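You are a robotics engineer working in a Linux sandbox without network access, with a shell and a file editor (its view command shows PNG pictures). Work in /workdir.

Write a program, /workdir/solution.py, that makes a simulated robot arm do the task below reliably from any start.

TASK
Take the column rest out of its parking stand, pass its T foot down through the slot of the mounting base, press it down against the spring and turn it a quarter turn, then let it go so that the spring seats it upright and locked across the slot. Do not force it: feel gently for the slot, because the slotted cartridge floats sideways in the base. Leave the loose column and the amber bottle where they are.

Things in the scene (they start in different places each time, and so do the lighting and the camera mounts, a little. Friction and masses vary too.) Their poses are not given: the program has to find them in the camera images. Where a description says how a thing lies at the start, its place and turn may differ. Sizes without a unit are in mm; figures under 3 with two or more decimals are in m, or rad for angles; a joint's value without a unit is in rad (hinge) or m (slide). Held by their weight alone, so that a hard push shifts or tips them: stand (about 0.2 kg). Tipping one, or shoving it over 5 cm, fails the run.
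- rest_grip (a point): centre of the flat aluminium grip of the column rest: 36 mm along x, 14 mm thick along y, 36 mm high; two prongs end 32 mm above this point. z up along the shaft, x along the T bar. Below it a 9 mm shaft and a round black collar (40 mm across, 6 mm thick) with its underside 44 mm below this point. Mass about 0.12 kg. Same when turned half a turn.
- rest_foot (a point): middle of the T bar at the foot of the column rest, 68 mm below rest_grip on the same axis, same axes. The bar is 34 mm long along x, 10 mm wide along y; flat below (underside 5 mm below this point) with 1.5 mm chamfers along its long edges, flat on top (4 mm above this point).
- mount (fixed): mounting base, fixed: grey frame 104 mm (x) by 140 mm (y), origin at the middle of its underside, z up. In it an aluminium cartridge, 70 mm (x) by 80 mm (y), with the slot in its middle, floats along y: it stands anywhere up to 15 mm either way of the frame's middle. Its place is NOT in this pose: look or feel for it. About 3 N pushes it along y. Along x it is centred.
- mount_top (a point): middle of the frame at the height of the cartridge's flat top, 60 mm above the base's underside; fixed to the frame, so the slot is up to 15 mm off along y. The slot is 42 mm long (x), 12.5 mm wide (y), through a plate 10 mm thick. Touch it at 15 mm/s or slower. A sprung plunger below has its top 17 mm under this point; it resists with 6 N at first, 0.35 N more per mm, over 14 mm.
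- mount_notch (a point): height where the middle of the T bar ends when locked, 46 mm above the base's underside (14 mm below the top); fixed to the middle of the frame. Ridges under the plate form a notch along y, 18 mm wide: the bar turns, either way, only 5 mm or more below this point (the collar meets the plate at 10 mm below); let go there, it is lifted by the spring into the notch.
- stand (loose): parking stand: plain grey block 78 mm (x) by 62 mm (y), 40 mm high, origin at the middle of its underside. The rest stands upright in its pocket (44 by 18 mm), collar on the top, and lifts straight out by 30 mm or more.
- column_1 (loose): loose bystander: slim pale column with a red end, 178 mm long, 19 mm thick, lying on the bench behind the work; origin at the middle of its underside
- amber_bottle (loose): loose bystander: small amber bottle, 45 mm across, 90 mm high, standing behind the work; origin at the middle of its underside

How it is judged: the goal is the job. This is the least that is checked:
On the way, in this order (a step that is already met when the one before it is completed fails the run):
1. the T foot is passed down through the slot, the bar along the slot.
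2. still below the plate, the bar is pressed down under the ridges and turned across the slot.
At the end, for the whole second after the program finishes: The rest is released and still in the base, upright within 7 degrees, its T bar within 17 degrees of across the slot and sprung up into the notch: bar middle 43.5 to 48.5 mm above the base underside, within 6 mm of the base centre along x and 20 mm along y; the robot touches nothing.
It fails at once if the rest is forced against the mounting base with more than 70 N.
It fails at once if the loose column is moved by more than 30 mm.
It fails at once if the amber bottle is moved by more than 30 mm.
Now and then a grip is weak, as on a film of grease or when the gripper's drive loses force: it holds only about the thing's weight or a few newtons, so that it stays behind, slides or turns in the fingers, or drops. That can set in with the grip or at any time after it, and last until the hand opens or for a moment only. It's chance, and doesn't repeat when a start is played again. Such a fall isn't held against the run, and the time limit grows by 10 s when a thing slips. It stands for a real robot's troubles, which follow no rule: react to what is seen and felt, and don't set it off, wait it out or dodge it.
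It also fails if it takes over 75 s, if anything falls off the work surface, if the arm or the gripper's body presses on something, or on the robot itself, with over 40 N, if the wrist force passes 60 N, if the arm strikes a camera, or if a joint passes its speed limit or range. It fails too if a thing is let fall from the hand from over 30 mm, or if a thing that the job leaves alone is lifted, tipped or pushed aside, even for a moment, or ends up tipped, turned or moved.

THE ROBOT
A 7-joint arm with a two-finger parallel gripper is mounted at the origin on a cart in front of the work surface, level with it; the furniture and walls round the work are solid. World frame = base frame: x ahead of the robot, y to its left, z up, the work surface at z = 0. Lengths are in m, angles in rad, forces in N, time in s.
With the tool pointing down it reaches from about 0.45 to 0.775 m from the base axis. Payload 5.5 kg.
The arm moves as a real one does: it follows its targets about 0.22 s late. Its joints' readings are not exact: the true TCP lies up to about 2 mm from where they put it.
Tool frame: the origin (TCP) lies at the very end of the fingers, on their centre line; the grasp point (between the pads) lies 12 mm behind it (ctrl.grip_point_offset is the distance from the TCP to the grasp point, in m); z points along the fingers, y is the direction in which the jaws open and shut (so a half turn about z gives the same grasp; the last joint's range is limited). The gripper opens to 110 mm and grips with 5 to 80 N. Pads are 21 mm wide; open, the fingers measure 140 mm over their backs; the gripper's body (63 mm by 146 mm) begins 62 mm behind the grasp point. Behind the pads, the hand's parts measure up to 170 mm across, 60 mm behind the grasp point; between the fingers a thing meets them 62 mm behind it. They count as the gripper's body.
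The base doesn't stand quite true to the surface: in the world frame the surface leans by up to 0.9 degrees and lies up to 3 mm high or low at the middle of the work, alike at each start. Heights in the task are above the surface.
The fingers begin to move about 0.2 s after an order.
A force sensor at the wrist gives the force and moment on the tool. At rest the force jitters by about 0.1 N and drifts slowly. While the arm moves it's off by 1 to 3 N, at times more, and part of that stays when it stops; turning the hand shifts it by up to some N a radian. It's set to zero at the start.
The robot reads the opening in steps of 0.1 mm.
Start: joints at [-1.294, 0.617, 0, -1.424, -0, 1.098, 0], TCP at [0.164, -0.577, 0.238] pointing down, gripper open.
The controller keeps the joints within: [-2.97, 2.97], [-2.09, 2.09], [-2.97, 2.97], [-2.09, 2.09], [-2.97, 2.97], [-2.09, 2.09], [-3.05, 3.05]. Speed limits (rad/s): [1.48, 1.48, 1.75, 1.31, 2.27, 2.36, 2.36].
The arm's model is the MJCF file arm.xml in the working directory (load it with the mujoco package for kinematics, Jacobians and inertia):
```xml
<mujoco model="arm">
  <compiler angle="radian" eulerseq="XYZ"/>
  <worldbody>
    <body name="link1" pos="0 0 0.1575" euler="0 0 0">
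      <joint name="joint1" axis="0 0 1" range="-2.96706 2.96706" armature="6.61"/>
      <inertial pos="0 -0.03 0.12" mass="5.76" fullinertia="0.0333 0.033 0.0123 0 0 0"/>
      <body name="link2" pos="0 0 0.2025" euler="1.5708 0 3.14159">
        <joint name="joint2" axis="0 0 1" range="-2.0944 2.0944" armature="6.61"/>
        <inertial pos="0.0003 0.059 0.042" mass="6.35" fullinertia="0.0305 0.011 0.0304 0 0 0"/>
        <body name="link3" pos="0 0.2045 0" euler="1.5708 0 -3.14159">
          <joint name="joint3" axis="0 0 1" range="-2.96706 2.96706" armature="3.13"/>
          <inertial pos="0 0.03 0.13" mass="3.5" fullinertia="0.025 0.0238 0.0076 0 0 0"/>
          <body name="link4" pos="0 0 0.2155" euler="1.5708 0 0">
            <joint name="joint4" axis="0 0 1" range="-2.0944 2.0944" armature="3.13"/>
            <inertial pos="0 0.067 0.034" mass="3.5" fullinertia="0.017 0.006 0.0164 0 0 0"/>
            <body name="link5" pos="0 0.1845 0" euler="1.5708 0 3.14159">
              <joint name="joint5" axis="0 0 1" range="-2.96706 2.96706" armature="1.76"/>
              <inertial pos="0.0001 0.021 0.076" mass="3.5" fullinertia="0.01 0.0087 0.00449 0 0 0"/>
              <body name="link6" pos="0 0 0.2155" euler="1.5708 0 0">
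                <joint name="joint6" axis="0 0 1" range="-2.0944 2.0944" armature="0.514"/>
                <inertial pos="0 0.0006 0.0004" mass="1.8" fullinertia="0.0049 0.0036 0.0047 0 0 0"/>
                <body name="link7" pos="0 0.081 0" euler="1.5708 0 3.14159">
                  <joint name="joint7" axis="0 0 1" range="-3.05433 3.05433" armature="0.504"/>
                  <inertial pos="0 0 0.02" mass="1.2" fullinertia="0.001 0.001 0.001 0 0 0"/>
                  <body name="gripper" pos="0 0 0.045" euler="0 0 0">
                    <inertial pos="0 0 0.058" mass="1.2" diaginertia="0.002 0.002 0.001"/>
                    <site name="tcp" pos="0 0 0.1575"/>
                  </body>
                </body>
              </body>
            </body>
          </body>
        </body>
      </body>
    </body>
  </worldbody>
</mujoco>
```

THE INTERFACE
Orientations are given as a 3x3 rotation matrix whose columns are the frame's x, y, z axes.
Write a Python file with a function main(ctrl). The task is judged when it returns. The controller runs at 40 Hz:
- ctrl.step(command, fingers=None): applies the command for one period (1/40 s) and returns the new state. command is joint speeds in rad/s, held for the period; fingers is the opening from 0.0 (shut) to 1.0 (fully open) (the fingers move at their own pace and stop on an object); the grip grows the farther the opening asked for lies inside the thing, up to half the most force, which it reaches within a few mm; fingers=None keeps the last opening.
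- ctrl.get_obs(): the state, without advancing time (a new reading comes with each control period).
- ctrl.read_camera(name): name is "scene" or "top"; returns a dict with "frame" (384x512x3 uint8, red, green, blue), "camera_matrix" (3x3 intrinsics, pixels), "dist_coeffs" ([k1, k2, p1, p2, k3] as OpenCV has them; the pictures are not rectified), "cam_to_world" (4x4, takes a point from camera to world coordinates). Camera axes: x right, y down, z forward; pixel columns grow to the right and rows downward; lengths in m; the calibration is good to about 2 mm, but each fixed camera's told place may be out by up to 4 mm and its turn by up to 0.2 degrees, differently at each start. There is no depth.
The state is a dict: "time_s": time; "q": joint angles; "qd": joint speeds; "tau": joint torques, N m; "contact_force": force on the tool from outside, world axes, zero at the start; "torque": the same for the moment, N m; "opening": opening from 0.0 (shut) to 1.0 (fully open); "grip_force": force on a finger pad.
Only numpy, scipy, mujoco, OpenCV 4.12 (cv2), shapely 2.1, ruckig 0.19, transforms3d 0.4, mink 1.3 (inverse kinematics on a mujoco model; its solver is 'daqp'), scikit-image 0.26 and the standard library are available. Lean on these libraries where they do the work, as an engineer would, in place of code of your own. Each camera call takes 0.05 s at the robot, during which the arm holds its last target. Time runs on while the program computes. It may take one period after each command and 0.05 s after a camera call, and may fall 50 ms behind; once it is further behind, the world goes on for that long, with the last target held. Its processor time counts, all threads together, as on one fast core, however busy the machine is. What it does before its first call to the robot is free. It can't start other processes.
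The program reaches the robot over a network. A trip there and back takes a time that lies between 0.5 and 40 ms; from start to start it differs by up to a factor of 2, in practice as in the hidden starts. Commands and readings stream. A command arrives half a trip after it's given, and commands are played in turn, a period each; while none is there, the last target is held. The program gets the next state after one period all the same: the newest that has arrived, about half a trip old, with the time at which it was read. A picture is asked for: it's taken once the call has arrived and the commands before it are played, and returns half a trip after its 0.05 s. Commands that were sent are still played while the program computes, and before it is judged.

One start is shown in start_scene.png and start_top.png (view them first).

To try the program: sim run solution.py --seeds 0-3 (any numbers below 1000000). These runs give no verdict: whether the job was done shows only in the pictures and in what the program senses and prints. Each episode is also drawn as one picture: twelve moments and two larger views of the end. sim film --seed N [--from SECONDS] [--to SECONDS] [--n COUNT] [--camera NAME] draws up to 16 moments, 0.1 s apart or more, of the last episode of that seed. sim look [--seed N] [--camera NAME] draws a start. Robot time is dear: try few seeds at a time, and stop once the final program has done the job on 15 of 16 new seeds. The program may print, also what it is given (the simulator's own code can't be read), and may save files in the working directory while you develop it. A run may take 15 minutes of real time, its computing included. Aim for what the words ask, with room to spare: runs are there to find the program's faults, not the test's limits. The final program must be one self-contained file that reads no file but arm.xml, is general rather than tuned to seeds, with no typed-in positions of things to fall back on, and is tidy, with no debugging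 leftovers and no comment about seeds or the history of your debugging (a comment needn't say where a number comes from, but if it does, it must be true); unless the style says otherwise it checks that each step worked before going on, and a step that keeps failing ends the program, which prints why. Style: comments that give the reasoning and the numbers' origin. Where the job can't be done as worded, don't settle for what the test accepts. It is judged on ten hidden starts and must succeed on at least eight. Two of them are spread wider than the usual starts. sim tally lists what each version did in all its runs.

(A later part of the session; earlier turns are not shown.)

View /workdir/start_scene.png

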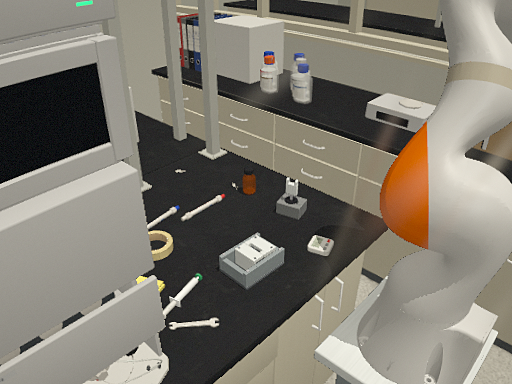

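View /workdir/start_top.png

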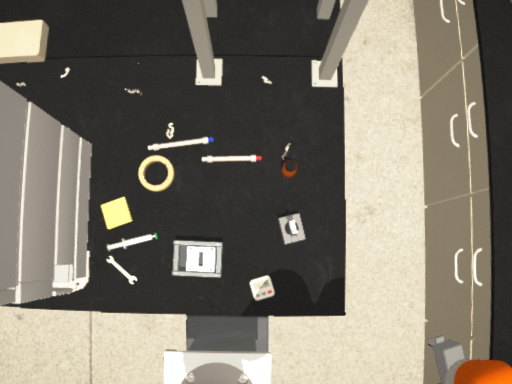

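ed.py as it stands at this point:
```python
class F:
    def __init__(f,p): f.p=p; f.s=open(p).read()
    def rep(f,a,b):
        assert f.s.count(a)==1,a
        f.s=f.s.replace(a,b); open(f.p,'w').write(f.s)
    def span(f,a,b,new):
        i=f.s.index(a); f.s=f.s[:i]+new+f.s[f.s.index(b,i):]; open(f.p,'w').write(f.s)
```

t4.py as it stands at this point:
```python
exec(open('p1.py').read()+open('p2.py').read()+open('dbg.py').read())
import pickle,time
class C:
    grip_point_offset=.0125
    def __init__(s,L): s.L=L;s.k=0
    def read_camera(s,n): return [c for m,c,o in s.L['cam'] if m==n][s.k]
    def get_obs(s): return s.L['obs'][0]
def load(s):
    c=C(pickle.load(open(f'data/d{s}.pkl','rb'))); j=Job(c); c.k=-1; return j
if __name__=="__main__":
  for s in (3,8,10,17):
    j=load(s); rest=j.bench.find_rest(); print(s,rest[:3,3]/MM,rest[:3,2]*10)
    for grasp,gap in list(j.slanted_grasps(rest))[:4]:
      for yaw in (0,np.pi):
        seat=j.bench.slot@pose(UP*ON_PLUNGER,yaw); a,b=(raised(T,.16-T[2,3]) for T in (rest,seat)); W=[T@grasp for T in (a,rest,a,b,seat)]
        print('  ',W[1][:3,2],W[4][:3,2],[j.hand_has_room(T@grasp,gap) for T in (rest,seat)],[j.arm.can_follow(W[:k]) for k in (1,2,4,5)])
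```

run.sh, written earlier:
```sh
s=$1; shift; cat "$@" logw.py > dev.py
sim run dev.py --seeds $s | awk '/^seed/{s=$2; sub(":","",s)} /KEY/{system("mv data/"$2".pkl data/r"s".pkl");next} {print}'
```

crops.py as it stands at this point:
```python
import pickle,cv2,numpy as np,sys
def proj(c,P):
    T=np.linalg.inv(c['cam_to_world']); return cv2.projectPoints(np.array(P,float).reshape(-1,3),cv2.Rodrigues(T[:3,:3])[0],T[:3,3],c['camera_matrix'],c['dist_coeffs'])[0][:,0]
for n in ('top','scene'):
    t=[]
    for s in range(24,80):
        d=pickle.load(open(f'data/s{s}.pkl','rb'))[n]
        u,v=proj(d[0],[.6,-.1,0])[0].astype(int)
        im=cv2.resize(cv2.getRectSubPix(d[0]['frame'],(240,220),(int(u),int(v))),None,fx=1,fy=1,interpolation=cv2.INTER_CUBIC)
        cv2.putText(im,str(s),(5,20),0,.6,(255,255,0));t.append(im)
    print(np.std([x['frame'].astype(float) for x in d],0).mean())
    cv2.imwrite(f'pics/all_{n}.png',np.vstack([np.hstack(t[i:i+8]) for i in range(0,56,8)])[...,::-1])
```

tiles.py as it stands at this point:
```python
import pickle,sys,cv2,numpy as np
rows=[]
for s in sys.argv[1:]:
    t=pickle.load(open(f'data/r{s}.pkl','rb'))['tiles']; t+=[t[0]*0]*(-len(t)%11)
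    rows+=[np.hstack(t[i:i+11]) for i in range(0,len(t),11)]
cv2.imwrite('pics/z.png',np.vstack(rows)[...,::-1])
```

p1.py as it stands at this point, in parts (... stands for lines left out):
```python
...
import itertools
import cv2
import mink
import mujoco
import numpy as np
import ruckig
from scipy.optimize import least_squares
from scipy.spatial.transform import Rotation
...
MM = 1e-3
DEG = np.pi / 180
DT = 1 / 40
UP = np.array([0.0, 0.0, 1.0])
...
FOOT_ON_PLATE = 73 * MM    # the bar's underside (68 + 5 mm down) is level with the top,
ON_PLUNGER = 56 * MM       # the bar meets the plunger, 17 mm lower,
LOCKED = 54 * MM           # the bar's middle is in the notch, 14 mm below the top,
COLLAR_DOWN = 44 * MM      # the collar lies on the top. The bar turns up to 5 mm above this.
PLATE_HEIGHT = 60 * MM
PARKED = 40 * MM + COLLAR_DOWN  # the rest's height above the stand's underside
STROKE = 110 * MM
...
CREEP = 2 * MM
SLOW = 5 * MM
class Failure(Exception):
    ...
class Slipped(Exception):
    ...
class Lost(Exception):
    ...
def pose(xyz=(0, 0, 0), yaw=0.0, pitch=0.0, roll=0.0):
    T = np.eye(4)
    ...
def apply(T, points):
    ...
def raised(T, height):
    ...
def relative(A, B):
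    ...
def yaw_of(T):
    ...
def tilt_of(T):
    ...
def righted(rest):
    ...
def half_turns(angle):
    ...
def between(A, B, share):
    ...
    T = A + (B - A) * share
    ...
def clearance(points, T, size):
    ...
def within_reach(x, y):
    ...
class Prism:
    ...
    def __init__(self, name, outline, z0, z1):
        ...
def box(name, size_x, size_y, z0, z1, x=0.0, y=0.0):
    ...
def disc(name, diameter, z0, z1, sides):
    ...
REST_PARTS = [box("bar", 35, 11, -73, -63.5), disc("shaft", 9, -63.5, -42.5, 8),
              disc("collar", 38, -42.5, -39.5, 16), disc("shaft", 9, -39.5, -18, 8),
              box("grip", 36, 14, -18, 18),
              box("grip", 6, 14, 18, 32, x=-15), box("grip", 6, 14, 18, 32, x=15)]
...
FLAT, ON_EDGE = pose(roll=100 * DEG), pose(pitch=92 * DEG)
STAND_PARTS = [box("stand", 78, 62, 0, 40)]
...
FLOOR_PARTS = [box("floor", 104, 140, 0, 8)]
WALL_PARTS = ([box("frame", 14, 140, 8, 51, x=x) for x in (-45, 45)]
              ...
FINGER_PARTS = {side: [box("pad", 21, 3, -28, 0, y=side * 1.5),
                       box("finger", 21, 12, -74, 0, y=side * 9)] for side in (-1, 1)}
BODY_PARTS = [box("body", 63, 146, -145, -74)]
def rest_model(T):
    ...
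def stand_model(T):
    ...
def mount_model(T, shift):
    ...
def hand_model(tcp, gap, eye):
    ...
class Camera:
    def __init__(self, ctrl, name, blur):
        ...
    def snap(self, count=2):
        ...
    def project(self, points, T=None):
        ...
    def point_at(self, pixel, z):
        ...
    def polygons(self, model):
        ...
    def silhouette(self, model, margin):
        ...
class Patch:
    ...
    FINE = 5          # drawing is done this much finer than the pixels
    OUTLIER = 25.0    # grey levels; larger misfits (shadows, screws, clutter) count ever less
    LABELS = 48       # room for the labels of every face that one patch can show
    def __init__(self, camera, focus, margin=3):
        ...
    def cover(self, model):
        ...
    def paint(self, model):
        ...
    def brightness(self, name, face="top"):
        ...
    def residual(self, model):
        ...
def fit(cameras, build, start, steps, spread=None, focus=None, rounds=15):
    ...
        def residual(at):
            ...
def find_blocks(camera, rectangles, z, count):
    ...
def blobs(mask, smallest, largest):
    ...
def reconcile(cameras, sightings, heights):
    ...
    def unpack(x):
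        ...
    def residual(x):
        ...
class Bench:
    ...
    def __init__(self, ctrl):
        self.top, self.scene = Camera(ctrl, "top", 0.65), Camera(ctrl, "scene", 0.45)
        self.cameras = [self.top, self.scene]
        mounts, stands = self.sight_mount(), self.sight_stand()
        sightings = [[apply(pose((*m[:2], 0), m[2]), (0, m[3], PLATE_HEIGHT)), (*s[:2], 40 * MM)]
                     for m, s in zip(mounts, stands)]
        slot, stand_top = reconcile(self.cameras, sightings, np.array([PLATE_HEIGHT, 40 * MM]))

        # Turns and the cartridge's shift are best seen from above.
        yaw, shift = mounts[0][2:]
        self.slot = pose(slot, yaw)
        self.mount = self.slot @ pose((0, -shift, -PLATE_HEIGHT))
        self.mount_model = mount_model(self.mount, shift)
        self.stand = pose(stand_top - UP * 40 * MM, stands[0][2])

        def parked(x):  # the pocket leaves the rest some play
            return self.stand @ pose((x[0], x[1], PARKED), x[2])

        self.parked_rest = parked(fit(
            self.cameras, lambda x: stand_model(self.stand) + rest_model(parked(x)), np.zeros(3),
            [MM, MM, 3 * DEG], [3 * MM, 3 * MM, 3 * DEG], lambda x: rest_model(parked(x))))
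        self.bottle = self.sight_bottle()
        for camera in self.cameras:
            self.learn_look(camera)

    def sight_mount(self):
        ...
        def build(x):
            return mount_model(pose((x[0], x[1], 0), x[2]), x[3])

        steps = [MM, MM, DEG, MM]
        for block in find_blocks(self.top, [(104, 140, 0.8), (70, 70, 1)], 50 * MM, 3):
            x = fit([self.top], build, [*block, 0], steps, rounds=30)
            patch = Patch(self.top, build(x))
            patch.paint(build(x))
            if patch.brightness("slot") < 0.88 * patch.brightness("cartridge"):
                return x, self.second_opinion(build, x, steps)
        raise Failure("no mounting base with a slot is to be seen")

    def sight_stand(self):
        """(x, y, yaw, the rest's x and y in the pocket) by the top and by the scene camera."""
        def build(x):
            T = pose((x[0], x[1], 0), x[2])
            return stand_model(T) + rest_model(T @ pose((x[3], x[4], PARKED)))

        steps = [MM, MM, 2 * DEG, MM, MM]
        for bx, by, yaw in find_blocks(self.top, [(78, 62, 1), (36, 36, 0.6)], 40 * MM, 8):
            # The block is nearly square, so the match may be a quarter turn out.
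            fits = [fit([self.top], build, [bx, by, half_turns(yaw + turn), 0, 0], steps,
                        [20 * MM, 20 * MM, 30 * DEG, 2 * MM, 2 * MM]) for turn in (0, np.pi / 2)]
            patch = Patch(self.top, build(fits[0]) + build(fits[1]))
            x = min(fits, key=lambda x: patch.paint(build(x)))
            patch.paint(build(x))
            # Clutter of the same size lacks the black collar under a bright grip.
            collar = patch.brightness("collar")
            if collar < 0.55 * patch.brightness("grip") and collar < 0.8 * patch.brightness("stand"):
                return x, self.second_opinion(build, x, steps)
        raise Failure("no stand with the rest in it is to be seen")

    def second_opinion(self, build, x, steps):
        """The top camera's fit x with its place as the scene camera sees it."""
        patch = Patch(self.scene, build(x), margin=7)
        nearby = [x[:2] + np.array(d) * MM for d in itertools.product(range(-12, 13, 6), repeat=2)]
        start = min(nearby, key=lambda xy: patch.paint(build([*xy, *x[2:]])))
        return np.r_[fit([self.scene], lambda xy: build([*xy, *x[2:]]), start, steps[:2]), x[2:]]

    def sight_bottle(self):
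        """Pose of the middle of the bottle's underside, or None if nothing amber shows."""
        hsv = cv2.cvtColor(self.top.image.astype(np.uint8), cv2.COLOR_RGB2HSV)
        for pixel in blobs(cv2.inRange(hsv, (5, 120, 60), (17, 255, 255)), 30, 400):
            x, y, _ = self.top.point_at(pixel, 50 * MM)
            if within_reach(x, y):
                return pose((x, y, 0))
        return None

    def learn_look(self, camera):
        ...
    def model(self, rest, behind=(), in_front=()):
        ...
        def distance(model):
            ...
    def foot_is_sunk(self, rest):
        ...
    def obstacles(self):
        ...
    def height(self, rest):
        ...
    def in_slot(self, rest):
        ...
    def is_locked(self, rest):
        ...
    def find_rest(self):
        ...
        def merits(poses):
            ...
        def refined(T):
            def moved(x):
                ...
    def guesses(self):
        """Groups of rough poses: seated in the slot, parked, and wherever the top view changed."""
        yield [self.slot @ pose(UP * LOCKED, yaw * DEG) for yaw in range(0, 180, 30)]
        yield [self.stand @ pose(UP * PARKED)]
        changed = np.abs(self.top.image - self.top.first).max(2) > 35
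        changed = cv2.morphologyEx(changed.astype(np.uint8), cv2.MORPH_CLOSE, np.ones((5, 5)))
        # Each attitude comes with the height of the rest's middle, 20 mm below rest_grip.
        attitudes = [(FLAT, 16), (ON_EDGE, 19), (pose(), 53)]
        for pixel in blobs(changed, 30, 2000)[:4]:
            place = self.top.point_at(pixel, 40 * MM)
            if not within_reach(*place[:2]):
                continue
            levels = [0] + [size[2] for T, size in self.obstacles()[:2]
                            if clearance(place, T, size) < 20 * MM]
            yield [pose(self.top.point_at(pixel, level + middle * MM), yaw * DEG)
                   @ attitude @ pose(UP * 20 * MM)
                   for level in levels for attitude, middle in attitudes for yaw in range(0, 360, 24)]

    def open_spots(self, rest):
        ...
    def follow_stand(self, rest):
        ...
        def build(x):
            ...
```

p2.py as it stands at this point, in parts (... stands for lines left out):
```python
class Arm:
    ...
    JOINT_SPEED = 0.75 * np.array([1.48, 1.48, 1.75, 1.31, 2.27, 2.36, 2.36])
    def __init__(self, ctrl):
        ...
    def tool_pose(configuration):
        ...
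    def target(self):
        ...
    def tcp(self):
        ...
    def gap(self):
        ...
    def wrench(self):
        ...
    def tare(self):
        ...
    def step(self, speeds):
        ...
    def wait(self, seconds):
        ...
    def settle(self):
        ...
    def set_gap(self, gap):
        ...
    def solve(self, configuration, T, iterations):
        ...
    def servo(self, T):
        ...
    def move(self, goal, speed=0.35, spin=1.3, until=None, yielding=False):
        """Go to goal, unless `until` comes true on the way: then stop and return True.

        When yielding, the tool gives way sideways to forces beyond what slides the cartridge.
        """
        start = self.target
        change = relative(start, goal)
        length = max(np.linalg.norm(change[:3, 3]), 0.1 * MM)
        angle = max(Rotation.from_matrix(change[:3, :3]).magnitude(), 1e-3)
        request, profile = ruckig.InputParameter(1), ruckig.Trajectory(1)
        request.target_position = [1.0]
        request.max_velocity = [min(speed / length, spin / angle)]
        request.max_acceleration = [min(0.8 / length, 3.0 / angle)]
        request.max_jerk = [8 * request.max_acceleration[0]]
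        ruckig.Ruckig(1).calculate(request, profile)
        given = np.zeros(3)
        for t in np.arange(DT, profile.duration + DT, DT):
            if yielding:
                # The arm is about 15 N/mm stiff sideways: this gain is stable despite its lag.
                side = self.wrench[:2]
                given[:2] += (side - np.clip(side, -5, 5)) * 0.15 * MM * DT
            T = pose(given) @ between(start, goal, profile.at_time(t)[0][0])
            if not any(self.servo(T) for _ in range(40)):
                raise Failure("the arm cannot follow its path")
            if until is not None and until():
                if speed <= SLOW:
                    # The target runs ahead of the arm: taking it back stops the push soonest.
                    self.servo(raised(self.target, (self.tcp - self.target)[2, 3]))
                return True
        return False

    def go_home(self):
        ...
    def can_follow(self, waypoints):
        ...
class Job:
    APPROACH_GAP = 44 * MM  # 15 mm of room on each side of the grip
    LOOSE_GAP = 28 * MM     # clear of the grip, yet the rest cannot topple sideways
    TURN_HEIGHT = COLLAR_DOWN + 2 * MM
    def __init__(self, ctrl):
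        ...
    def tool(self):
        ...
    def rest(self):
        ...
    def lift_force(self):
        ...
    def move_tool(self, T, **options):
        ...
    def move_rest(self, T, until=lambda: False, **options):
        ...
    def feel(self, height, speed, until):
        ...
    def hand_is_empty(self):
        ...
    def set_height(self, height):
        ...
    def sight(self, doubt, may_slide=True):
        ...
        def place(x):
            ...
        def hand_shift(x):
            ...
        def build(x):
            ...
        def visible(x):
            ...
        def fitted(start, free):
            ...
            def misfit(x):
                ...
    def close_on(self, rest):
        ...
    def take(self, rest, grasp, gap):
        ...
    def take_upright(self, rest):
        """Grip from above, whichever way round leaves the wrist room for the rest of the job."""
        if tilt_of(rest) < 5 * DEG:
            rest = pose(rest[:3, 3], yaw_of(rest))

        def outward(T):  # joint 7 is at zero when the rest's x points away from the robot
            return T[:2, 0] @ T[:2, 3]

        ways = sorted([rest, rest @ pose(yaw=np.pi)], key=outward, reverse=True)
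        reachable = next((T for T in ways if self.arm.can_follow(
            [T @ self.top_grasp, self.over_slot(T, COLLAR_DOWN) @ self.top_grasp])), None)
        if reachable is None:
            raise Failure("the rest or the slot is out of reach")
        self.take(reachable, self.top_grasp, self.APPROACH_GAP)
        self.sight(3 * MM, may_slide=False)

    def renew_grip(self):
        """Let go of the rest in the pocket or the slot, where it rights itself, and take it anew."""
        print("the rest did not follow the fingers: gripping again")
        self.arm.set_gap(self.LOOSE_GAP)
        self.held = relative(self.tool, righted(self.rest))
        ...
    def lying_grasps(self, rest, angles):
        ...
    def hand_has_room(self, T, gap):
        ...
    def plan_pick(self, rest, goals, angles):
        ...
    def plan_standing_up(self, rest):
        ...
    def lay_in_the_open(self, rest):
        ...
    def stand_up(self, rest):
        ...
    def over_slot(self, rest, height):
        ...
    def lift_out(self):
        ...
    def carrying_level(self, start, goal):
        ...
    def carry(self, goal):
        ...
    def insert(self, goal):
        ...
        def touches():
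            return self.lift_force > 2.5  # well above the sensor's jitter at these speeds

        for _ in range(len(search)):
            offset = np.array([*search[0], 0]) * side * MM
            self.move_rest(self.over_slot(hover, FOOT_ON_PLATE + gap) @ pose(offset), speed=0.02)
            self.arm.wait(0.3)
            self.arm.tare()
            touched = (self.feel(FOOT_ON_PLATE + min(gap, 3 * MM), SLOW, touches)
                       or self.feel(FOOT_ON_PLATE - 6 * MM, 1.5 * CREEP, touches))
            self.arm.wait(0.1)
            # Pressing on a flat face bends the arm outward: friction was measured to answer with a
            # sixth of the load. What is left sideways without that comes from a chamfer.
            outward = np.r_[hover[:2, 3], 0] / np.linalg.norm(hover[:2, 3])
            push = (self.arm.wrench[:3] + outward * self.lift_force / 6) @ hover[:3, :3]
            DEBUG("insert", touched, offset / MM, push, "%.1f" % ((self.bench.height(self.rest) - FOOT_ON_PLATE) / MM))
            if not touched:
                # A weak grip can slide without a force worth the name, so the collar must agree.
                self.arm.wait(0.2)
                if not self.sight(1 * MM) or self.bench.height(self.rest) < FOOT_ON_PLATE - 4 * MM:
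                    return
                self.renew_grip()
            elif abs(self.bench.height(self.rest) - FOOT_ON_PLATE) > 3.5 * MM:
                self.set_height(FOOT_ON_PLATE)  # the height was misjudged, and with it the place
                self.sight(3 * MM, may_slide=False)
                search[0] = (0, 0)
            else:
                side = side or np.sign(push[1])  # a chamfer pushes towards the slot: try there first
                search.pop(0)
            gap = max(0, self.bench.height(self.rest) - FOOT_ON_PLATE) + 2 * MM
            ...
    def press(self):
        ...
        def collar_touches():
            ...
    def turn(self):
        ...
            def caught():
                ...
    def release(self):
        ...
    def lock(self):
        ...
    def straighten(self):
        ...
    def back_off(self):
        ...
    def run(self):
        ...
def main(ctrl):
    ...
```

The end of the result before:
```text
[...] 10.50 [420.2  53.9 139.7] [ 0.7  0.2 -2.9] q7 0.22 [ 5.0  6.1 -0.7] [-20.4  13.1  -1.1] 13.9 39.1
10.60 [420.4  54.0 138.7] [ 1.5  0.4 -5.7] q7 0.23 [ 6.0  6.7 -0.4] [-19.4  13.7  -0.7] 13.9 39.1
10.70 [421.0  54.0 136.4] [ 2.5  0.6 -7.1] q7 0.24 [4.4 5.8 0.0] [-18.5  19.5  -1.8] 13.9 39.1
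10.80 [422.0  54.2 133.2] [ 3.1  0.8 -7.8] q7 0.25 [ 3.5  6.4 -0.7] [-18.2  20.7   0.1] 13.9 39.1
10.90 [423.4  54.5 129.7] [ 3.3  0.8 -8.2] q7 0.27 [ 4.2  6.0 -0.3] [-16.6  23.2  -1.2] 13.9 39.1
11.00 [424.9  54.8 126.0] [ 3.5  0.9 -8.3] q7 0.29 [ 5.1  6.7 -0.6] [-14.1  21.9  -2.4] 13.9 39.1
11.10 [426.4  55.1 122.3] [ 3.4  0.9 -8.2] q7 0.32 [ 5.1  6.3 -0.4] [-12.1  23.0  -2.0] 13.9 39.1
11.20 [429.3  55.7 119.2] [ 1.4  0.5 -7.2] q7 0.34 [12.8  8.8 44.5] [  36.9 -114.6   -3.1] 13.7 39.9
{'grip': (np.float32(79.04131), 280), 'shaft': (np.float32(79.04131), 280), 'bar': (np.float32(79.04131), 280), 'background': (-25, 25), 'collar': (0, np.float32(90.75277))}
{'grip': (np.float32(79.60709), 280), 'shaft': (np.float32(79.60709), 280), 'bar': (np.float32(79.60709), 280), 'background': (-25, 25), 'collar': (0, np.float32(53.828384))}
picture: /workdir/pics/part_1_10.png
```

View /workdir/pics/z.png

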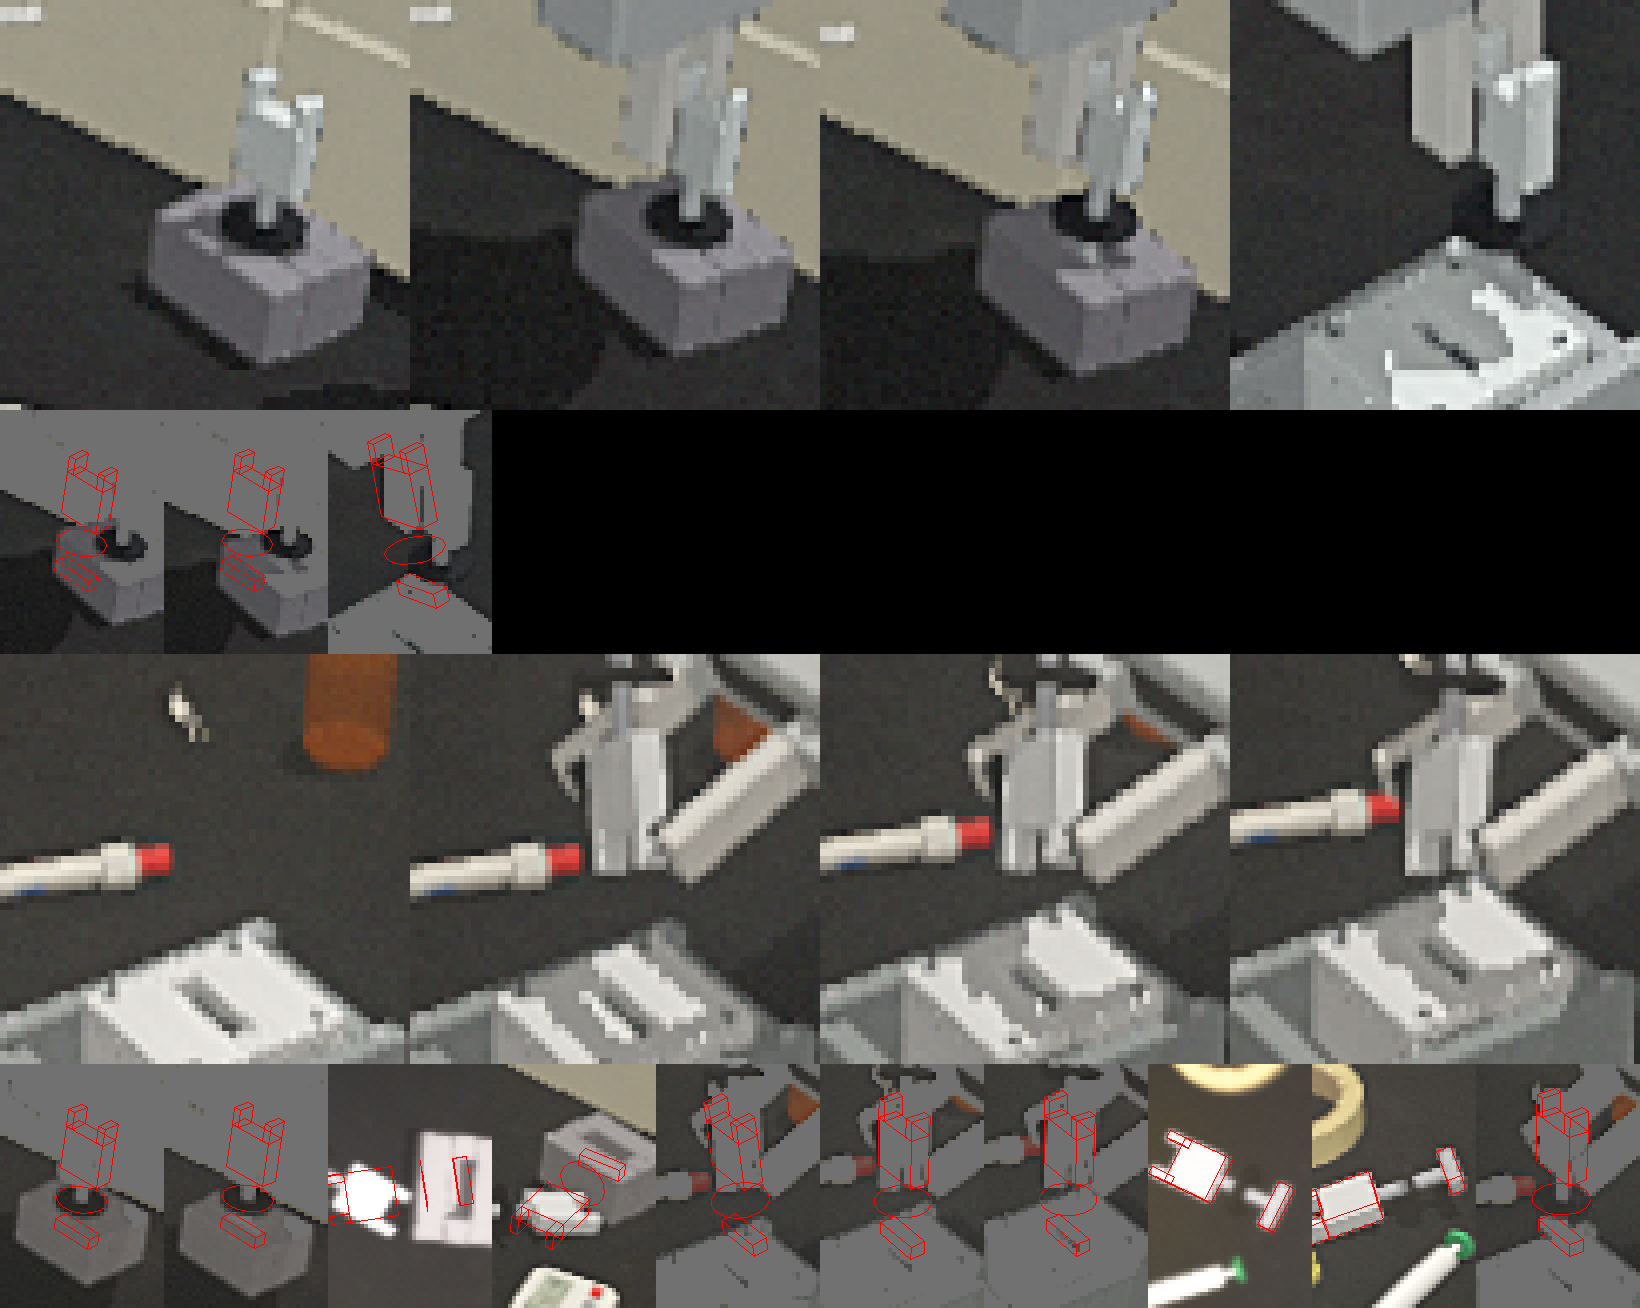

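```bash
cd /workdir; cp data/r10.pkl data/d110.pkl; cp data/r8.pkl data/d108.pkl; grep "^58" survey.txt; cat > t8.py <<'E'
import p1,pickle
from p1 import *
np.set_printoptions(precision=1,suppress=True,linewidth=200)
class C:
    def __init__(s,d): s.d=d;s.i=0
    def read_camera(s,n): s.i+=1; return s.d[n][s.i%4]
T=[]
for s in range(80):
    c=C(pickle.load(open(f'data/s{s}.pkl','rb'))); b=Bench.__new__(Bench); b.top,b.scene=Camera(c,'top',.65),Camera(c,'scene',.45)
    m=b.sight_mount(); t=b.sight_stand(); dm=(m[1]-m[0])[:2]/MM; ds=(t[1]-t[0])[:2]/MM
    if np.abs(ds-dm).max()>6: print(s,t[0][:2]/MM,t[0][3:]/MM,dm,ds)
    b=Bench(c)
    for cam in b.cameras:
        u=cam.project(apply(b.stand,(0,0,.055)))[0].astype(int)
        im=cv2.resize(cv2.getRectSubPix(cam.image.astype('u1'),(45,55),(int(u[0]),int(u[1]))),None,fx=2.6,fy=2.6)
        for l,q in cam.polygons(stand_model(b.stand)+rest_model(b.parked_rest)):
            if l[1]=='top' and l[0] in('stand','grip'): cv2.polylines(im,[np.rint((q-u+(22.5,27.5))*2.6-.5).astype('i4')],1,(255,0,0))
        cv2.putText(im,str(s),(2,12),0,.4,(255,255,0)); T.append(im)
cv2.imwrite('pics/z.png',np.vstack([np.hstack(T[i:i+16]) for i in range(0,160,16)])[...,::-1])
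E
OPENBLAS_NUM_THREADS=1 python t8.py
```

```text
58 [419.   53.5  57.3] -5.2 [ 372.5 -319.2    1.1] -14.1 [-0.7 -1.7] 2.6 r 0.422 0.491 t 0.99 112.91451 225.82904 [ 724.7 -185.7]
58 [ 355.4 -308.2] [1.6 0.5] [-3.5  2.8] [20.1 19.7]
```

```bash
cd /workdir; python - <<'E'
from ed import F
f=F('p1.py')
f.rep("        mounts, stands = self.sight_mount(), self.sight_stand()\n","        mounts = self.sight_mount()\n        stands = self.sight_stand((mounts[1] - mounts[0])[:2])\n")
f.rep('''patch.brightness("cartridge"):
                return x, self.second_opinion(build, x, steps)''','''patch.brightness("cartridge"):
                return x, self.second_opinion(build, x, np.zeros(2), 20 * MM)''')
f.rep('''    def sight_stand(self):
        """(x, y, yaw, the rest's x and y in the pocket) by the top and by the scene camera."""''','''    def sight_stand(self, discord):
        """(x, y, yaw, the rest's x and y in the pocket) by the top and by the scene camera.

        The cameras disagree here by much the same `discord` as they do at the base.
        """''')
f.rep("return x, self.second_opinion(build, x, steps)","return x, self.second_opinion(build, x, discord, 7 * MM)")
f.span("    def second_opinion","    def sight_bottle",'''    def second_opinion(self, build, x, discord, bound):
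        """The top camera's fit x with its place as the scene camera sees it, about `discord` off.

        A fit that strays by more than `bound` has caught on the background and is dropped.
        """
        def placed(shift):
            return np.r_[x[:2] + discord + shift, x[2:]]

        patch = Patch(self.scene, build(placed(0)), margin=2 + int(bound / (4 * MM)))
        start = min(itertools.product(np.linspace(-0.6, 0.6, 5) * bound, repeat=2),
                    key=lambda shift: patch.paint(build(placed(shift))))
        shift = fit([self.scene], lambda shift: build(placed(shift)), start, [MM, MM])
        return placed(shift if np.abs(shift).max() < bound else 0)

''')
f.rep("        for pixel in blobs(changed, 30, 2000)[:4]:","""        # The stand has changed too, so it is kept from merging with a rest that lies beside it.
        on_stand = self.top.silhouette(stand_model(self.stand), 2)
        for pixel in blobs(changed & ~on_stand, 30, 2000)[:3] + blobs(changed & on_stand, 30, 2000)[:1]:""")
f=F('p2.py')
f.rep("        self.sight(3 * MM, may_slide=False)\n\n    def renew_grip",'''        self.sight(3 * MM, may_slide=False)
        collar = Patch(self.bench.scene, [(self.rest, REST_PARTS[2:3], (2,))], margin=0)
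        if np.mean(collar.seen < 0.6 * self.bench.scene.shade) < 0.3:  # fingers and shaft hide some
            raise Lost("the black collar does not show under the fingers")
        DEBUG("dark", np.mean(collar.seen < 0.6 * self.bench.scene.shade))

    def renew_grip''')
E
sed -i 's/>6: print/>4.5 or np.abs(ds-dm).max()<1e-6: print/' t8.py; OPENBLAS_NUM_THREADS=1 python t8.py; python - <<'E'
from t4 import *
for s in (3,8,10,17,110,108):
    j=load(s); r=j.bench.find_rest(); print(s,r[:3,3]/MM,r[:3,2],bool(j.plan_standing_up(r)))
print([(j.hand_has_room(r@g,gap),j.arm.can_follow([raised(r,.145)@g]),j.arm.can_follow([raised(r,.145)@g,r@g])) for g,gap in j.lying_grasps(r,[100,115])][:4],[bool(j.plan_standing_up(T)) for T in j.bench.open_spots(r)],[bool(j.plan_pick(r,[T],[100,115,130])) for T in j.bench.open_spots(r)])
E
```

View /workdir/pics/z.png

```text
find [1351.  735.  703.  668.  500.] [1638.]
3 [560.2 -58.7  14.4] [ 0.5  0.8 -0.2] False
find [1681. 1025.  888.  752.  691.] [2089.]
8 [ 396.8 -200.5   13.1] [-0.9 -0.3 -0.2] False
find [1146.  887.  770.  614.  502.] [1786.]
10 [ 413.5 -205.9   12.8] [-0.5 -0.8 -0.2] True
find [1470.  989.  909.  673.  659.] [1910.]
17 [611.5 -93.8  13.7] [ 0.9  0.4 -0.2] True
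find [394. 369. 364. 359. 335.] [211. 389. 303.]
110 [ 426.7 -293.9   25.6] [ 0.1 -1.  -0.2] False
find [1640.  975.  841.  749.  660.] [2083.]
108 [ 397.4 -200.2   13. ] [-0.9 -0.3 -0.2] False
[(False, True, True), (False, True, True), (False, True, True), (False, True, True)] [True, True, True, False, True, True] [False, False, False, False, False, False]
Traceback (most recent call last):
  File "/workdir/t8.py", line 10, in <module>
    m=b.sight_mount(); t=b.sight_stand(); dm=(m[1]-m[0])[:2]/MM; ds=(t[1]-t[0])[:2]/MM
                         ~~~~~~~~~~~~~^^
TypeError: Bench.sight_stand() missing 1 required positional argument: 'discord'
```

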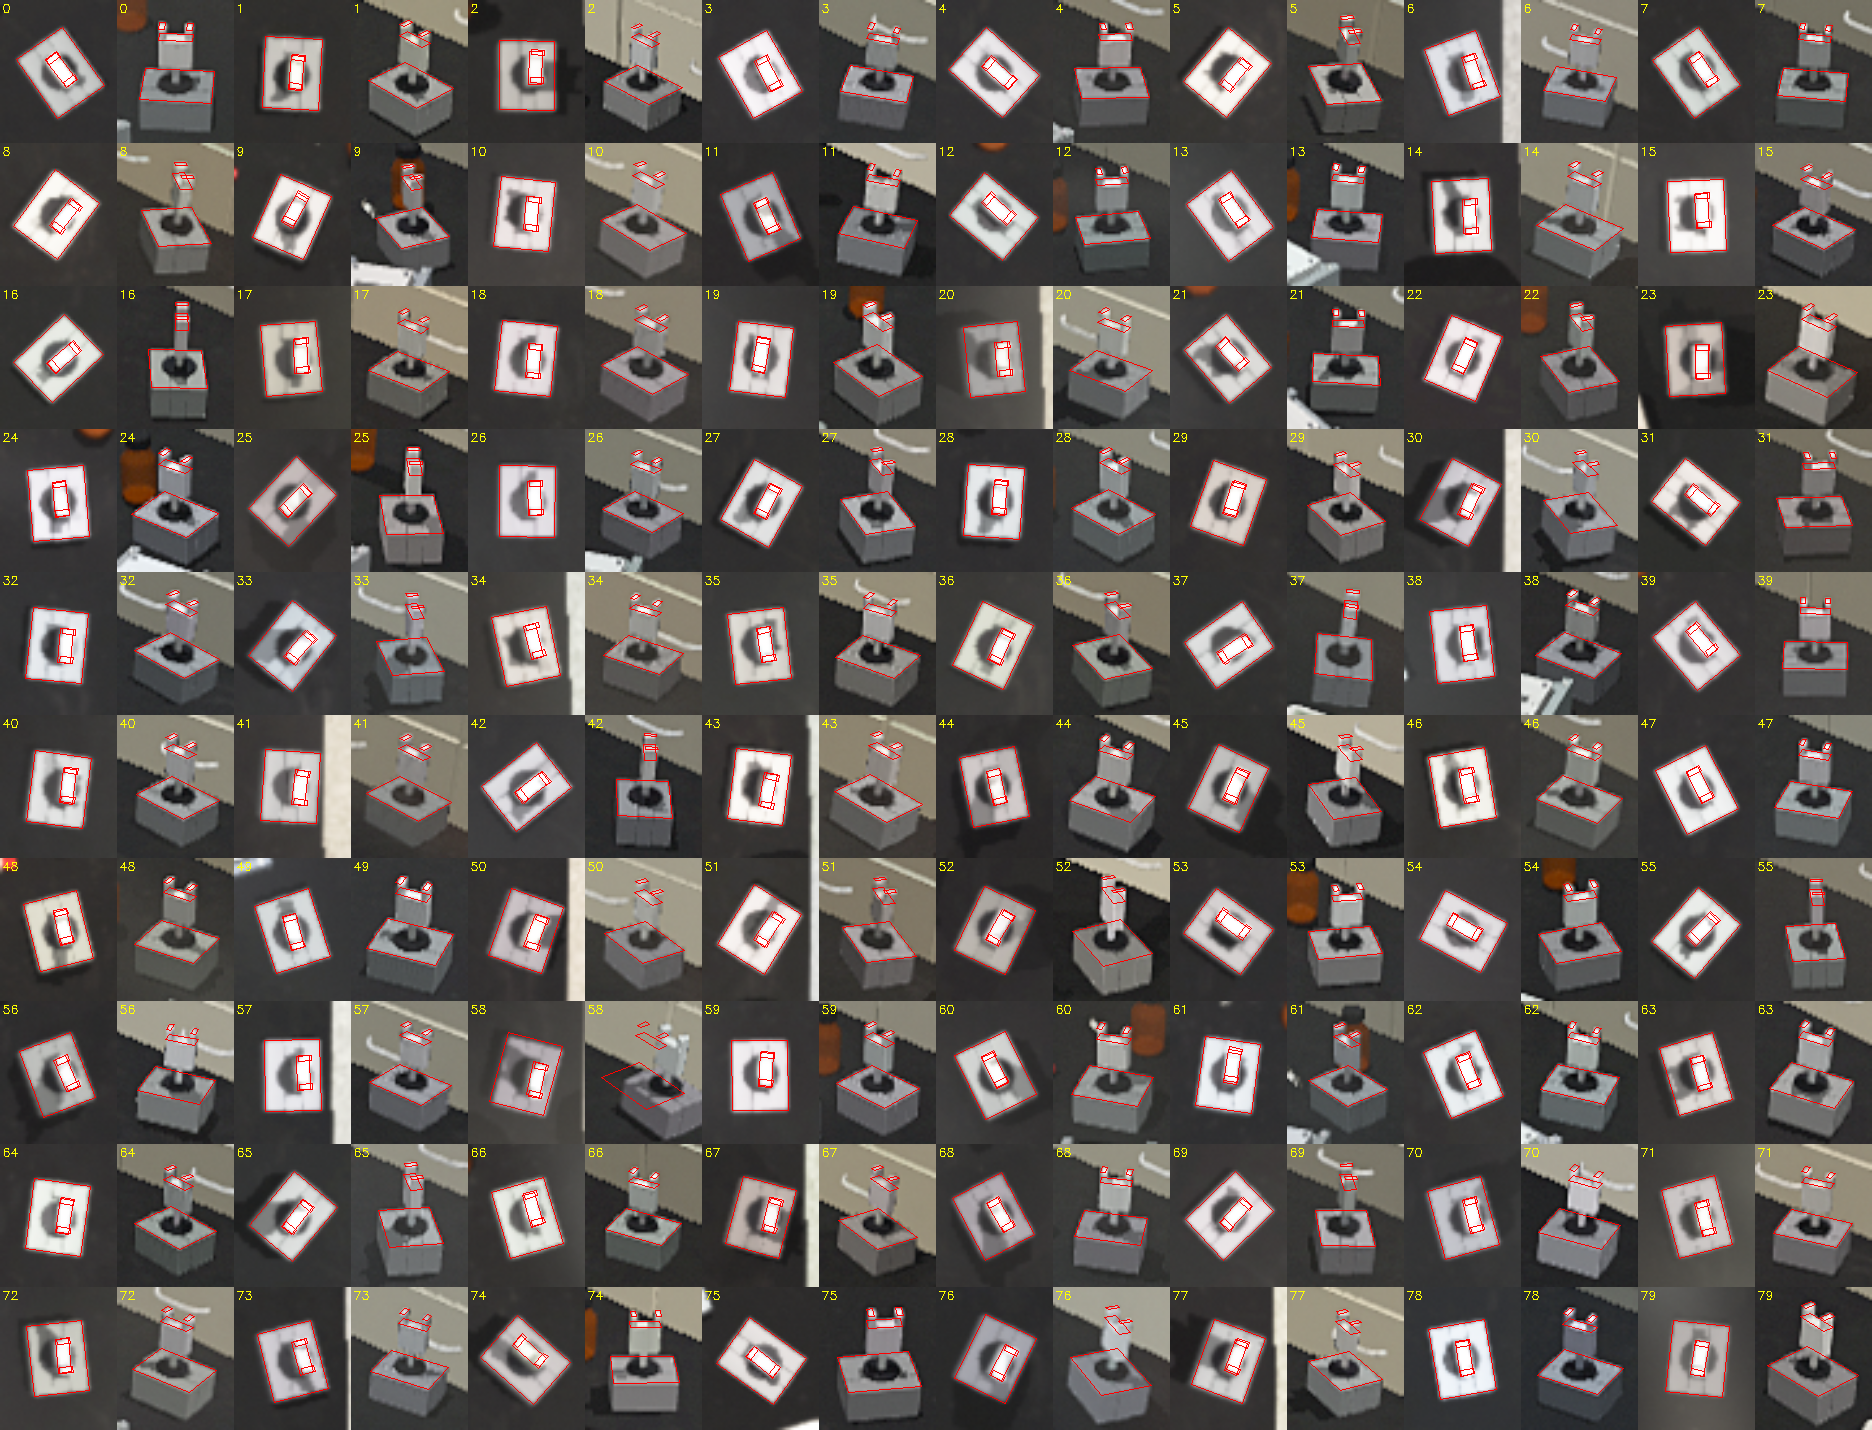

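```bash
cd /workdir; sed -i 's/b.sight_stand()/b.sight_stand((m[1]-m[0])[:2])/' t8.py; OPENBLAS_NUM_THREADS=1 python t8.py; python - <<'E'
from t4 import *
j=load(110); c=j.arm.ctrl
c.read_camera=lambda n:[x for m,x,o in c.L['cam'] if m==n and 11<o['time_s']<14][-1]
r=j.bench.find_rest(); print(r[:3,3]/MM,r[:3,2])
E
sh run.sh 58,37 p1.py p2.py dbg.py | grep -v "drawn"; sh run.sh 10 p1.py p2.py dbg.py drop.py | grep -v "^    turn"
```

```text
43 [ 360.4 -312.5] [1.  1.6] [-1.1  3.7] [-3.   8.7]
find [1389.  871.  833.  629.  618.] [1797.]
[ 417.3 -208.5   12.6] [-0.5 -0.8 -0.2]
seed 58: ran (37.77 s, 3.06 s of it while the program computed)
  peaks (forces smoothed over 0.04 s; joint_speed as a share of its limit): {'wrist_N': 21.47, 'joint_speed': 0.59}
  printed:
    sight t=5.7 [ 0.4 -0.4  0.1  0.7 -0.7] 
    dark 0.7878787878787878
    sight t=6.6 [-0.  -0.3  0.   0.  -0. ] [-0.1 -0.2  0.  -0.  -0.2  0. ] -0 
    sight t=9.6 [-0.1 -2.3  0.   1.3 -0. ] [-1.4 -2.3 -0.  -1.6  0.1  0.1] -1 
    sight t=11.1 [0.1 0.3 0.  0.3 0. ] [-0.3  0.3  0.  -0.6  0.1  0.3] 1 
    insert False [0. 0. 0.] [-0.2 -0.3  0. ] -5.7
    sight t=16.4 [-0.   0.2  0.1 -0.  -0.1] [-0.   0.1  0.1 -0.   0.1  0. ] 0 
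    press True 0.1 [-2.6 -1.2 17.5 -0.2  0.5 -0. ]
    sight t=23.1 [ 0.3 -0.3 -0.  -0.5 -0. ] [ 0.8 -0.3  0.   0.7 -0.2  0. ] 1 
    sight t=24.9 [ 0.1  0.2 -0.   0.3 -0.3] 
    turn [ 0.3  0.1 46.1] [-0.7  3.4  9.7 -0.1 -0.1 -0.1]
    sight t=26.6 [-0.3  0.   0.   1.1 -0.3] 
    turn [-0.1 -0.1 46.2] [-3.1  5.9  9.4 -0.2 -0.1 -0.1]
    sight t=28.4 [ 0.7  0.2  0.  -0.8  0.4] 
    turn [ 0.8  0.4 46.2] [-6.5  6.9  9.5 -0.3 -0.2 -0.2]
    release 9.237474657805638 [-5.1  6.3  6.9 -0.6 -0.5 -0.2]
    find [1498. 1300. 1122. 1112. 1062.] [1514.]
    found t=35.3 [  0.3   1.4 -13.7] [2.1 1.2]
    done: the rest is seen upright and locked across the slot
seed 37: ran (37.18 s, 2.96 s of it while the program computed)
  peaks (forces smoothed over 0.04 s; joint_speed as a share of its limit): {'wrist_N': 14.96, 'joint_speed': 0.66}
  printed:
    sight t=5.6 [ 1.2  0.5  0.1 -0.2 -0.2] 
    dark 0.7155963302752294
    sight t=6.6 [-0.   0.1  0.  -0.   0. ] [ 0.   0.1  0.   0.4 -0.3  0. ] -0 
    sight t=9.5 [ 0.2  0.3 -0.   0.4 -0.6] [ 1.  -0.7  0.  -0.3  1.1  0.1] 2 
    sight t=10.9 [-0.3 -0.1 -0.   0.  -0.3] [ 0.2 -0.6  0.   0.   0.6  0.2] 0 
    insert False [0. 0. 0.] [0.3 0.  0.1] -5.8
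    sight t=16.3 [ 0.1 -0.1  0.1  0.  -0. ] [ 0.1 -0.1  0.  -0.  -0.2  0. ] -0 
    press True 0.6 [-2.8  0.1 14.7  0.1  0.5  0. ]
    sight t=22.9 [ 0.5 -0.5  0.1 -0.  -0.4] [ 0.7 -0.7  0.1 -0.   0.2  0. ] -1 
    sight t=24.8 [-0.2  0.2  0.  -0.7  0.5] 
    turn [ 0.2 -0.8 46.3] [-1.8  0.9  9.5 -0.  -0.  -0. ]
    sight t=26.6 [0.1 0.2 0.  0.6 0. ] 
    turn [ 0.4 -0.8 46.4] [-3.2  2.7  9.5  0.1  0.1  0. ]
    sight t=28.4 [-0.5 -0.7  0.   0.5 -0.1] 
    turn [-0.6 -1.4 46.3] [-4.   4.7  9.4  0.1  0.1  0. ]
    release 9.53629125855311 [-4.   4.   7.4 -0.1  0.3  0. ]
    find [976. 708. 662. 547. 510.] [1102.]
    found t=34.8 [ -0.4  -2.2 -14.4] [1.9 0.9]
    done: the rest is seen upright and locked across the slot
2 run
seed 10: ran (60.95 s, 5.08 s of it while the program computed)
  peaks (forces smoothed over 0.04 s; joint_speed as a share of its limit): {'wrist_N': 20.17, 'joint_speed': 0.6}
  printed:
    sight t=5.8 [ 0.9  2.  -0.   1.1 -0.2] 
    dark 0.7025089605734767
    sight t=6.8 [ 0.1 -0.1  0.   0.  -0.1] [-0.  -0.1  0.  -0.2  0.1  0. ] 0 
    TEST drop: looking for it
    find [1174.  839.  785.  607.  592.] [1804.]
    found t=13.7 [ -25.7 -178.1  -34.9] [ 68.5 100.6]
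    sight t=24.7 [-1.4  1.9  0.3  0.1 -1.8] [-1.8 -0.4  0.3  1.5  2.6  1.9] 30 
    sight t=26.6 [-0.   0.7  0.4 -0.2 -0.8] [-0.4 -0.7  0.1  1.3  1.2  2.3] 31 
    insert False [0. 0. 0.] [ 0.1 -1.1 -0. ] -5.7
    sight t=32.4 [ 0.1 -0.   0.3 -0.1 -0.2] [ 0.  -0.3  0.1  0.9  0.1  0. ] 5 
    sight t=40.9 [ 1.  -2.2  0.  -0.9  1.6] 
    dark 0.6864406779661016
    press True -1.9 [-3.2 -0.3 17.4 -0.   0.6  0. ]
    sight t=46.1 [-1.   1.2 -0.1 -0.8  0. ] [ 0.2  0.9 -0.   1.2  0.3  0. ] -0 
    sight t=48.1 [-0.4  0.  -0.   0.7 -0.5] 
    sight t=49.9 [ 0.2 -0.   0.  -0.2 -0.1] 
    sight t=51.6 [-0.2  0.  -0.   0.3  0. ] 
    release 8.529768234661667 [ 2.3  0.7  5.9 -0.1  0.3  0. ]
    find [1290. 1198. 1064. 1037.  930.] [1324.]
    found t=58.5 [ -0.9   1.  -14.3] [3.  1.2]
    done: the rest is seen upright and locked across the slot
seed 10 drawn, picture: /workdir/pics/film_121_10.png
1 run
```

```bash
cd /workdir; python - <<'E'
from ed import F
f=F('p2.py')
f.rep("        given = np.zeros(3)\n","        given, felt = np.zeros(3), self.wrench  # turning the hand shifts the sensor's zero\n")
f.rep("side = self.wrench[:2]","side = (self.wrench - felt)[:2]")
f.rep("np.clip(side, -5, 5)","np.clip(side, -4.5, 4.5)")
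E
for a in "37 23.3 13.8" "58 25.3 13.8" "6 8.3 13.96"; do set -- $a; cat > weak.py <<E

def HOOK(f,L):
    if L.get('over') or not L['obs'] or L['obs'][-1]['time_s']<$2: return f
    if f>0: L['over']=1; return f
    return $3/110
E
sh run.sh $1 p1.py p2.py dbg.py weak.py | grep -v drawn; done
```

```text
seed 37: ran (37.18 s, 2.97 s of it while the program computed)
  peaks (forces smoothed over 0.04 s; joint_speed as a share of its limit): {'wrist_N': 15.89, 'joint_speed': 0.66}
  printed:
    sight t=5.5 [ 1.2  0.5  0.1 -0.2 -0.2] 
    dark 0.7155963302752294
    sight t=6.5 [ 0.  0.  0. -0. -0.] [ 0.   0.1  0.   0.3 -0.3  0. ] -0 
    sight t=9.4 [ 0.3  0.2 -0.   0.4 -0.6] [ 0.9 -0.8  0.  -0.4  1.1  0.1] 1 
    sight t=10.9 [-0.3 -0.   0.   0.  -0.3] [ 0.1 -0.5  0.  -0.1  0.5  0.4] 1 
    insert False [0. 0. 0.] [0.  0.2 0. ] -5.8
    sight t=16.2 [-0.1 -0.1  0.1 -0.  -0. ] [-0.1 -0.   0.   0.  -0.2  0. ] -1 
    press True 0.6 [-2.8  0.4 15.3  0.1  0.5  0. ]
    sight t=22.9 [ 0.5 -0.5  0.1  0.  -0.4] [ 0.8 -0.8  0.1 -0.1  0.3  0. ] -1 
    sight t=24.8 [ 0.3  0.2  0.  -0.2  0.5] 
    turn [ 0.6 -0.9 46.3] [-2.2  1.   9.4 -0.  -0.  -0. ]
    sight t=26.7 [ 0.1  0.2  0.1  0.4 -0. ] 
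    turn [ 0.4 -0.7 46.4] [-3.4  2.7  9.4  0.   0.1  0. ]
    sight t=28.4 [-0.5 -0.5  0.   0.6 -0.1] 
    turn [-0.5 -1.2 46.3] [-4.1  4.8  9.3  0.1  0.1  0. ]
    release 9.10188614939476 [-4.6  4.5  7.4 -0.1  0.3  0. ]
    find [994. 726. 671. 564. 523.] [1105.]
    found t=34.8 [ -0.3  -1.8 -14.8] [2.5 0.4]
    done: the rest is seen upright and locked across the slot
1 run
seed 58: ran (37.98 s, 3.3 s of it while the program computed)
  peaks (forces smoothed over 0.04 s; joint_speed as a share of its limit): {'wrist_N': 21.08, 'joint_speed': 0.59}
  printed:
    sight t=5.7 [ 0.4 -0.4  0.1  0.7 -0.7] 
    dark 0.7840909090909091
    sight t=6.7 [-0.1 -0.2  0.   0.  -0. ] [-0.1 -0.2  0.  -0.1 -0.1  0. ] -0 
    sight t=9.7 [-0.1 -2.4  0.   1.2 -0.1] [-1.2 -2.5  0.  -1.7  0.3  0.3] -0 
    sight t=11.1 [0.1 0.3 0.  0.4 0.1] [-0.4  0.4  0.  -0.5 -0.  -0.2] 1 
    insert False [0. 0. 0.] [-0.1 -0.3 -0.3] -5.7
    sight t=16.5 [-0.   0.2  0.1  0.  -0.1] [-0.   0.2  0.1 -0.1  0.   0. ] -0 
    press True 0.1 [-2.5 -1.4 17.4 -0.2  0.5 -0. ]
    sight t=23.2 [ 0.3 -0.4  0.  -0.6  0.1] [ 0.7 -0.2  0.   0.8 -0.3  0. ] 1 
    sight t=25.0 [ 0.1  0.2 -0.   0.3 -0.3] 
    turn [ 0.3  0.1 46.1] [-0.7  3.4  9.2 -0.1 -0.1 -0.1]
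    sight t=26.8 [-0.3  0.1  0.   1.1 -0.3] 
    turn [-0.1 -0.1 46.2] [-2.9  6.1  9.4 -0.2 -0.1 -0.1]
    sight t=28.6 [ 0.7  0.2 -0.  -0.7  0.3] 
    turn [ 0.8  0.1 46.1] [-7.   7.3  9.4 -0.3 -0.1 -0.2]
    release 9.532490169523586 [-5.1  7.9  6.9 -0.2 -0.5 -0.2]
    find [1516. 1312. 1134. 1134. 1079.] [1511.]
    found t=35.4 [  0.1   1.4 -13.5] [2.3 1.1]
    done: the rest is seen upright and locked across the slot
1 run
seed 6: ran (72.26 s, 5.33 s of it while the program computed)
  peaks (forces smoothed over 0.04 s; joint_speed as a share of its limit): {'wrist_N': 20.05, 'joint_speed': 0.67}
  printed:
    sight t=6.0 [ 0.6 -0.4  0.1 -0.1 -0.1] 
    dark 0.7692307692307693
    sight t=6.9 [ 0.2 -0.   0.  -0.  -0. ] [ 0.1  0.2  0.  -0.1 -0.4  0. ] -0 
    sight t=9.8 [ 2.5 -3.   0.1  0.   0.8] [  1.3  -1.6  -0.1  -1.9 -17.2  13.8] 96 SLIP
    sight t=11.8 [ 1.1 -1.4  0.2 -0.   0.8] [  1.8  -1.7   0.1  -3.2 -20.9 -16.4] 104 SLIP
    insert False [0. 0. 0.] [-0.4  0.1 -0.6] -5.7
    sight t=18.3 [ 0.8  0.1  0.1  0.1 -0. ] [ 0.3  0.5 -0.1 -1.3 -4.   0. ] 9 SLIP
    the rest did not follow the fingers: gripping again
    sight t=19.2 [0.1 0.  0.1 0.  0. ] [ 0.   0.1 -0.  -1.1 -6.5  0. ] 20 SLIP
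    the fingers closed on nothing: looking for it
    find [1469.  771.  728.  681.  628.] [1824.]
    found t=25.8 [  56.7 -101.5  -34.1] [ 49.6 100. ]
    sight t=36.4 [-3.4  4.3  0.5 -0.7 -1.8] [-3.   1.5  0.2 -2.3  2.1 -0.3] -8 
    sight t=38.4 [ 0.   0.   0.4 -0.  -0.2] [ 0.1 -0.3  0.1 -0.7  0.  -0.2] 2 
    insert False [0. 0. 0.] [-0.6 -0.   0.2] -5.8
    sight t=43.9 [-0.1  0.3  0.4  0.1 -0.1] [-0.1  0.1  0.  -1.1 -0.2  0. ] 2 
    sight t=52.8 [ 1.9 -1.9  0.   0.1  1.2] 
    dark 0.624
    press False 4.0 [-0.2 -0.2  2.9  0.1 -0.  -0. ]
    the rest did not follow the fingers: gripping again
    sight t=55.3 [-0.1 -0.5  0.3  0.1  0.1] [-0.4  0.  -0.3 -0.4 -9.   0. ] 107 SLIP
    sight t=57.0 [-0.4  0.5  0.  -0.1  0.1] 
    press True -0.4 [-1.8 -0.  16.  -0.   0.5  0. ]
    sight t=61.7 [-0.5  0.3  0.  -0.2  0.1] [-0.3  0.4 -0.   0.4 -0.2  0. ] -0 
    sight t=63.5 [-0.3 -0.3  0.  -0.   0.2] 
    turn [-0.1 -1.1 46.2] [ 1.9  1.3  8.   0.  -0.  -0.1]
    sight t=65.3 [ 0.5 -0.7 -0.1 -1.  -0.3] 
    turn [ 0.6 -1.6 46.1] [ 3.9  2.1  8.   0.1 -0.  -0.1]
    sight t=67.1 [-0.5 -0.3 -0.1  0.9  0.5] 
    turn [-0.4 -1.1 46.1] [ 6.7  1.6  8.   0.1 -0.1 -0.1]
    release 7.669727655269203 [ 5.8  0.8  5.8 -0.   0.  -0.1]
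    done: the rest was felt to enter the notch; no time was left to look at it
1 run
```

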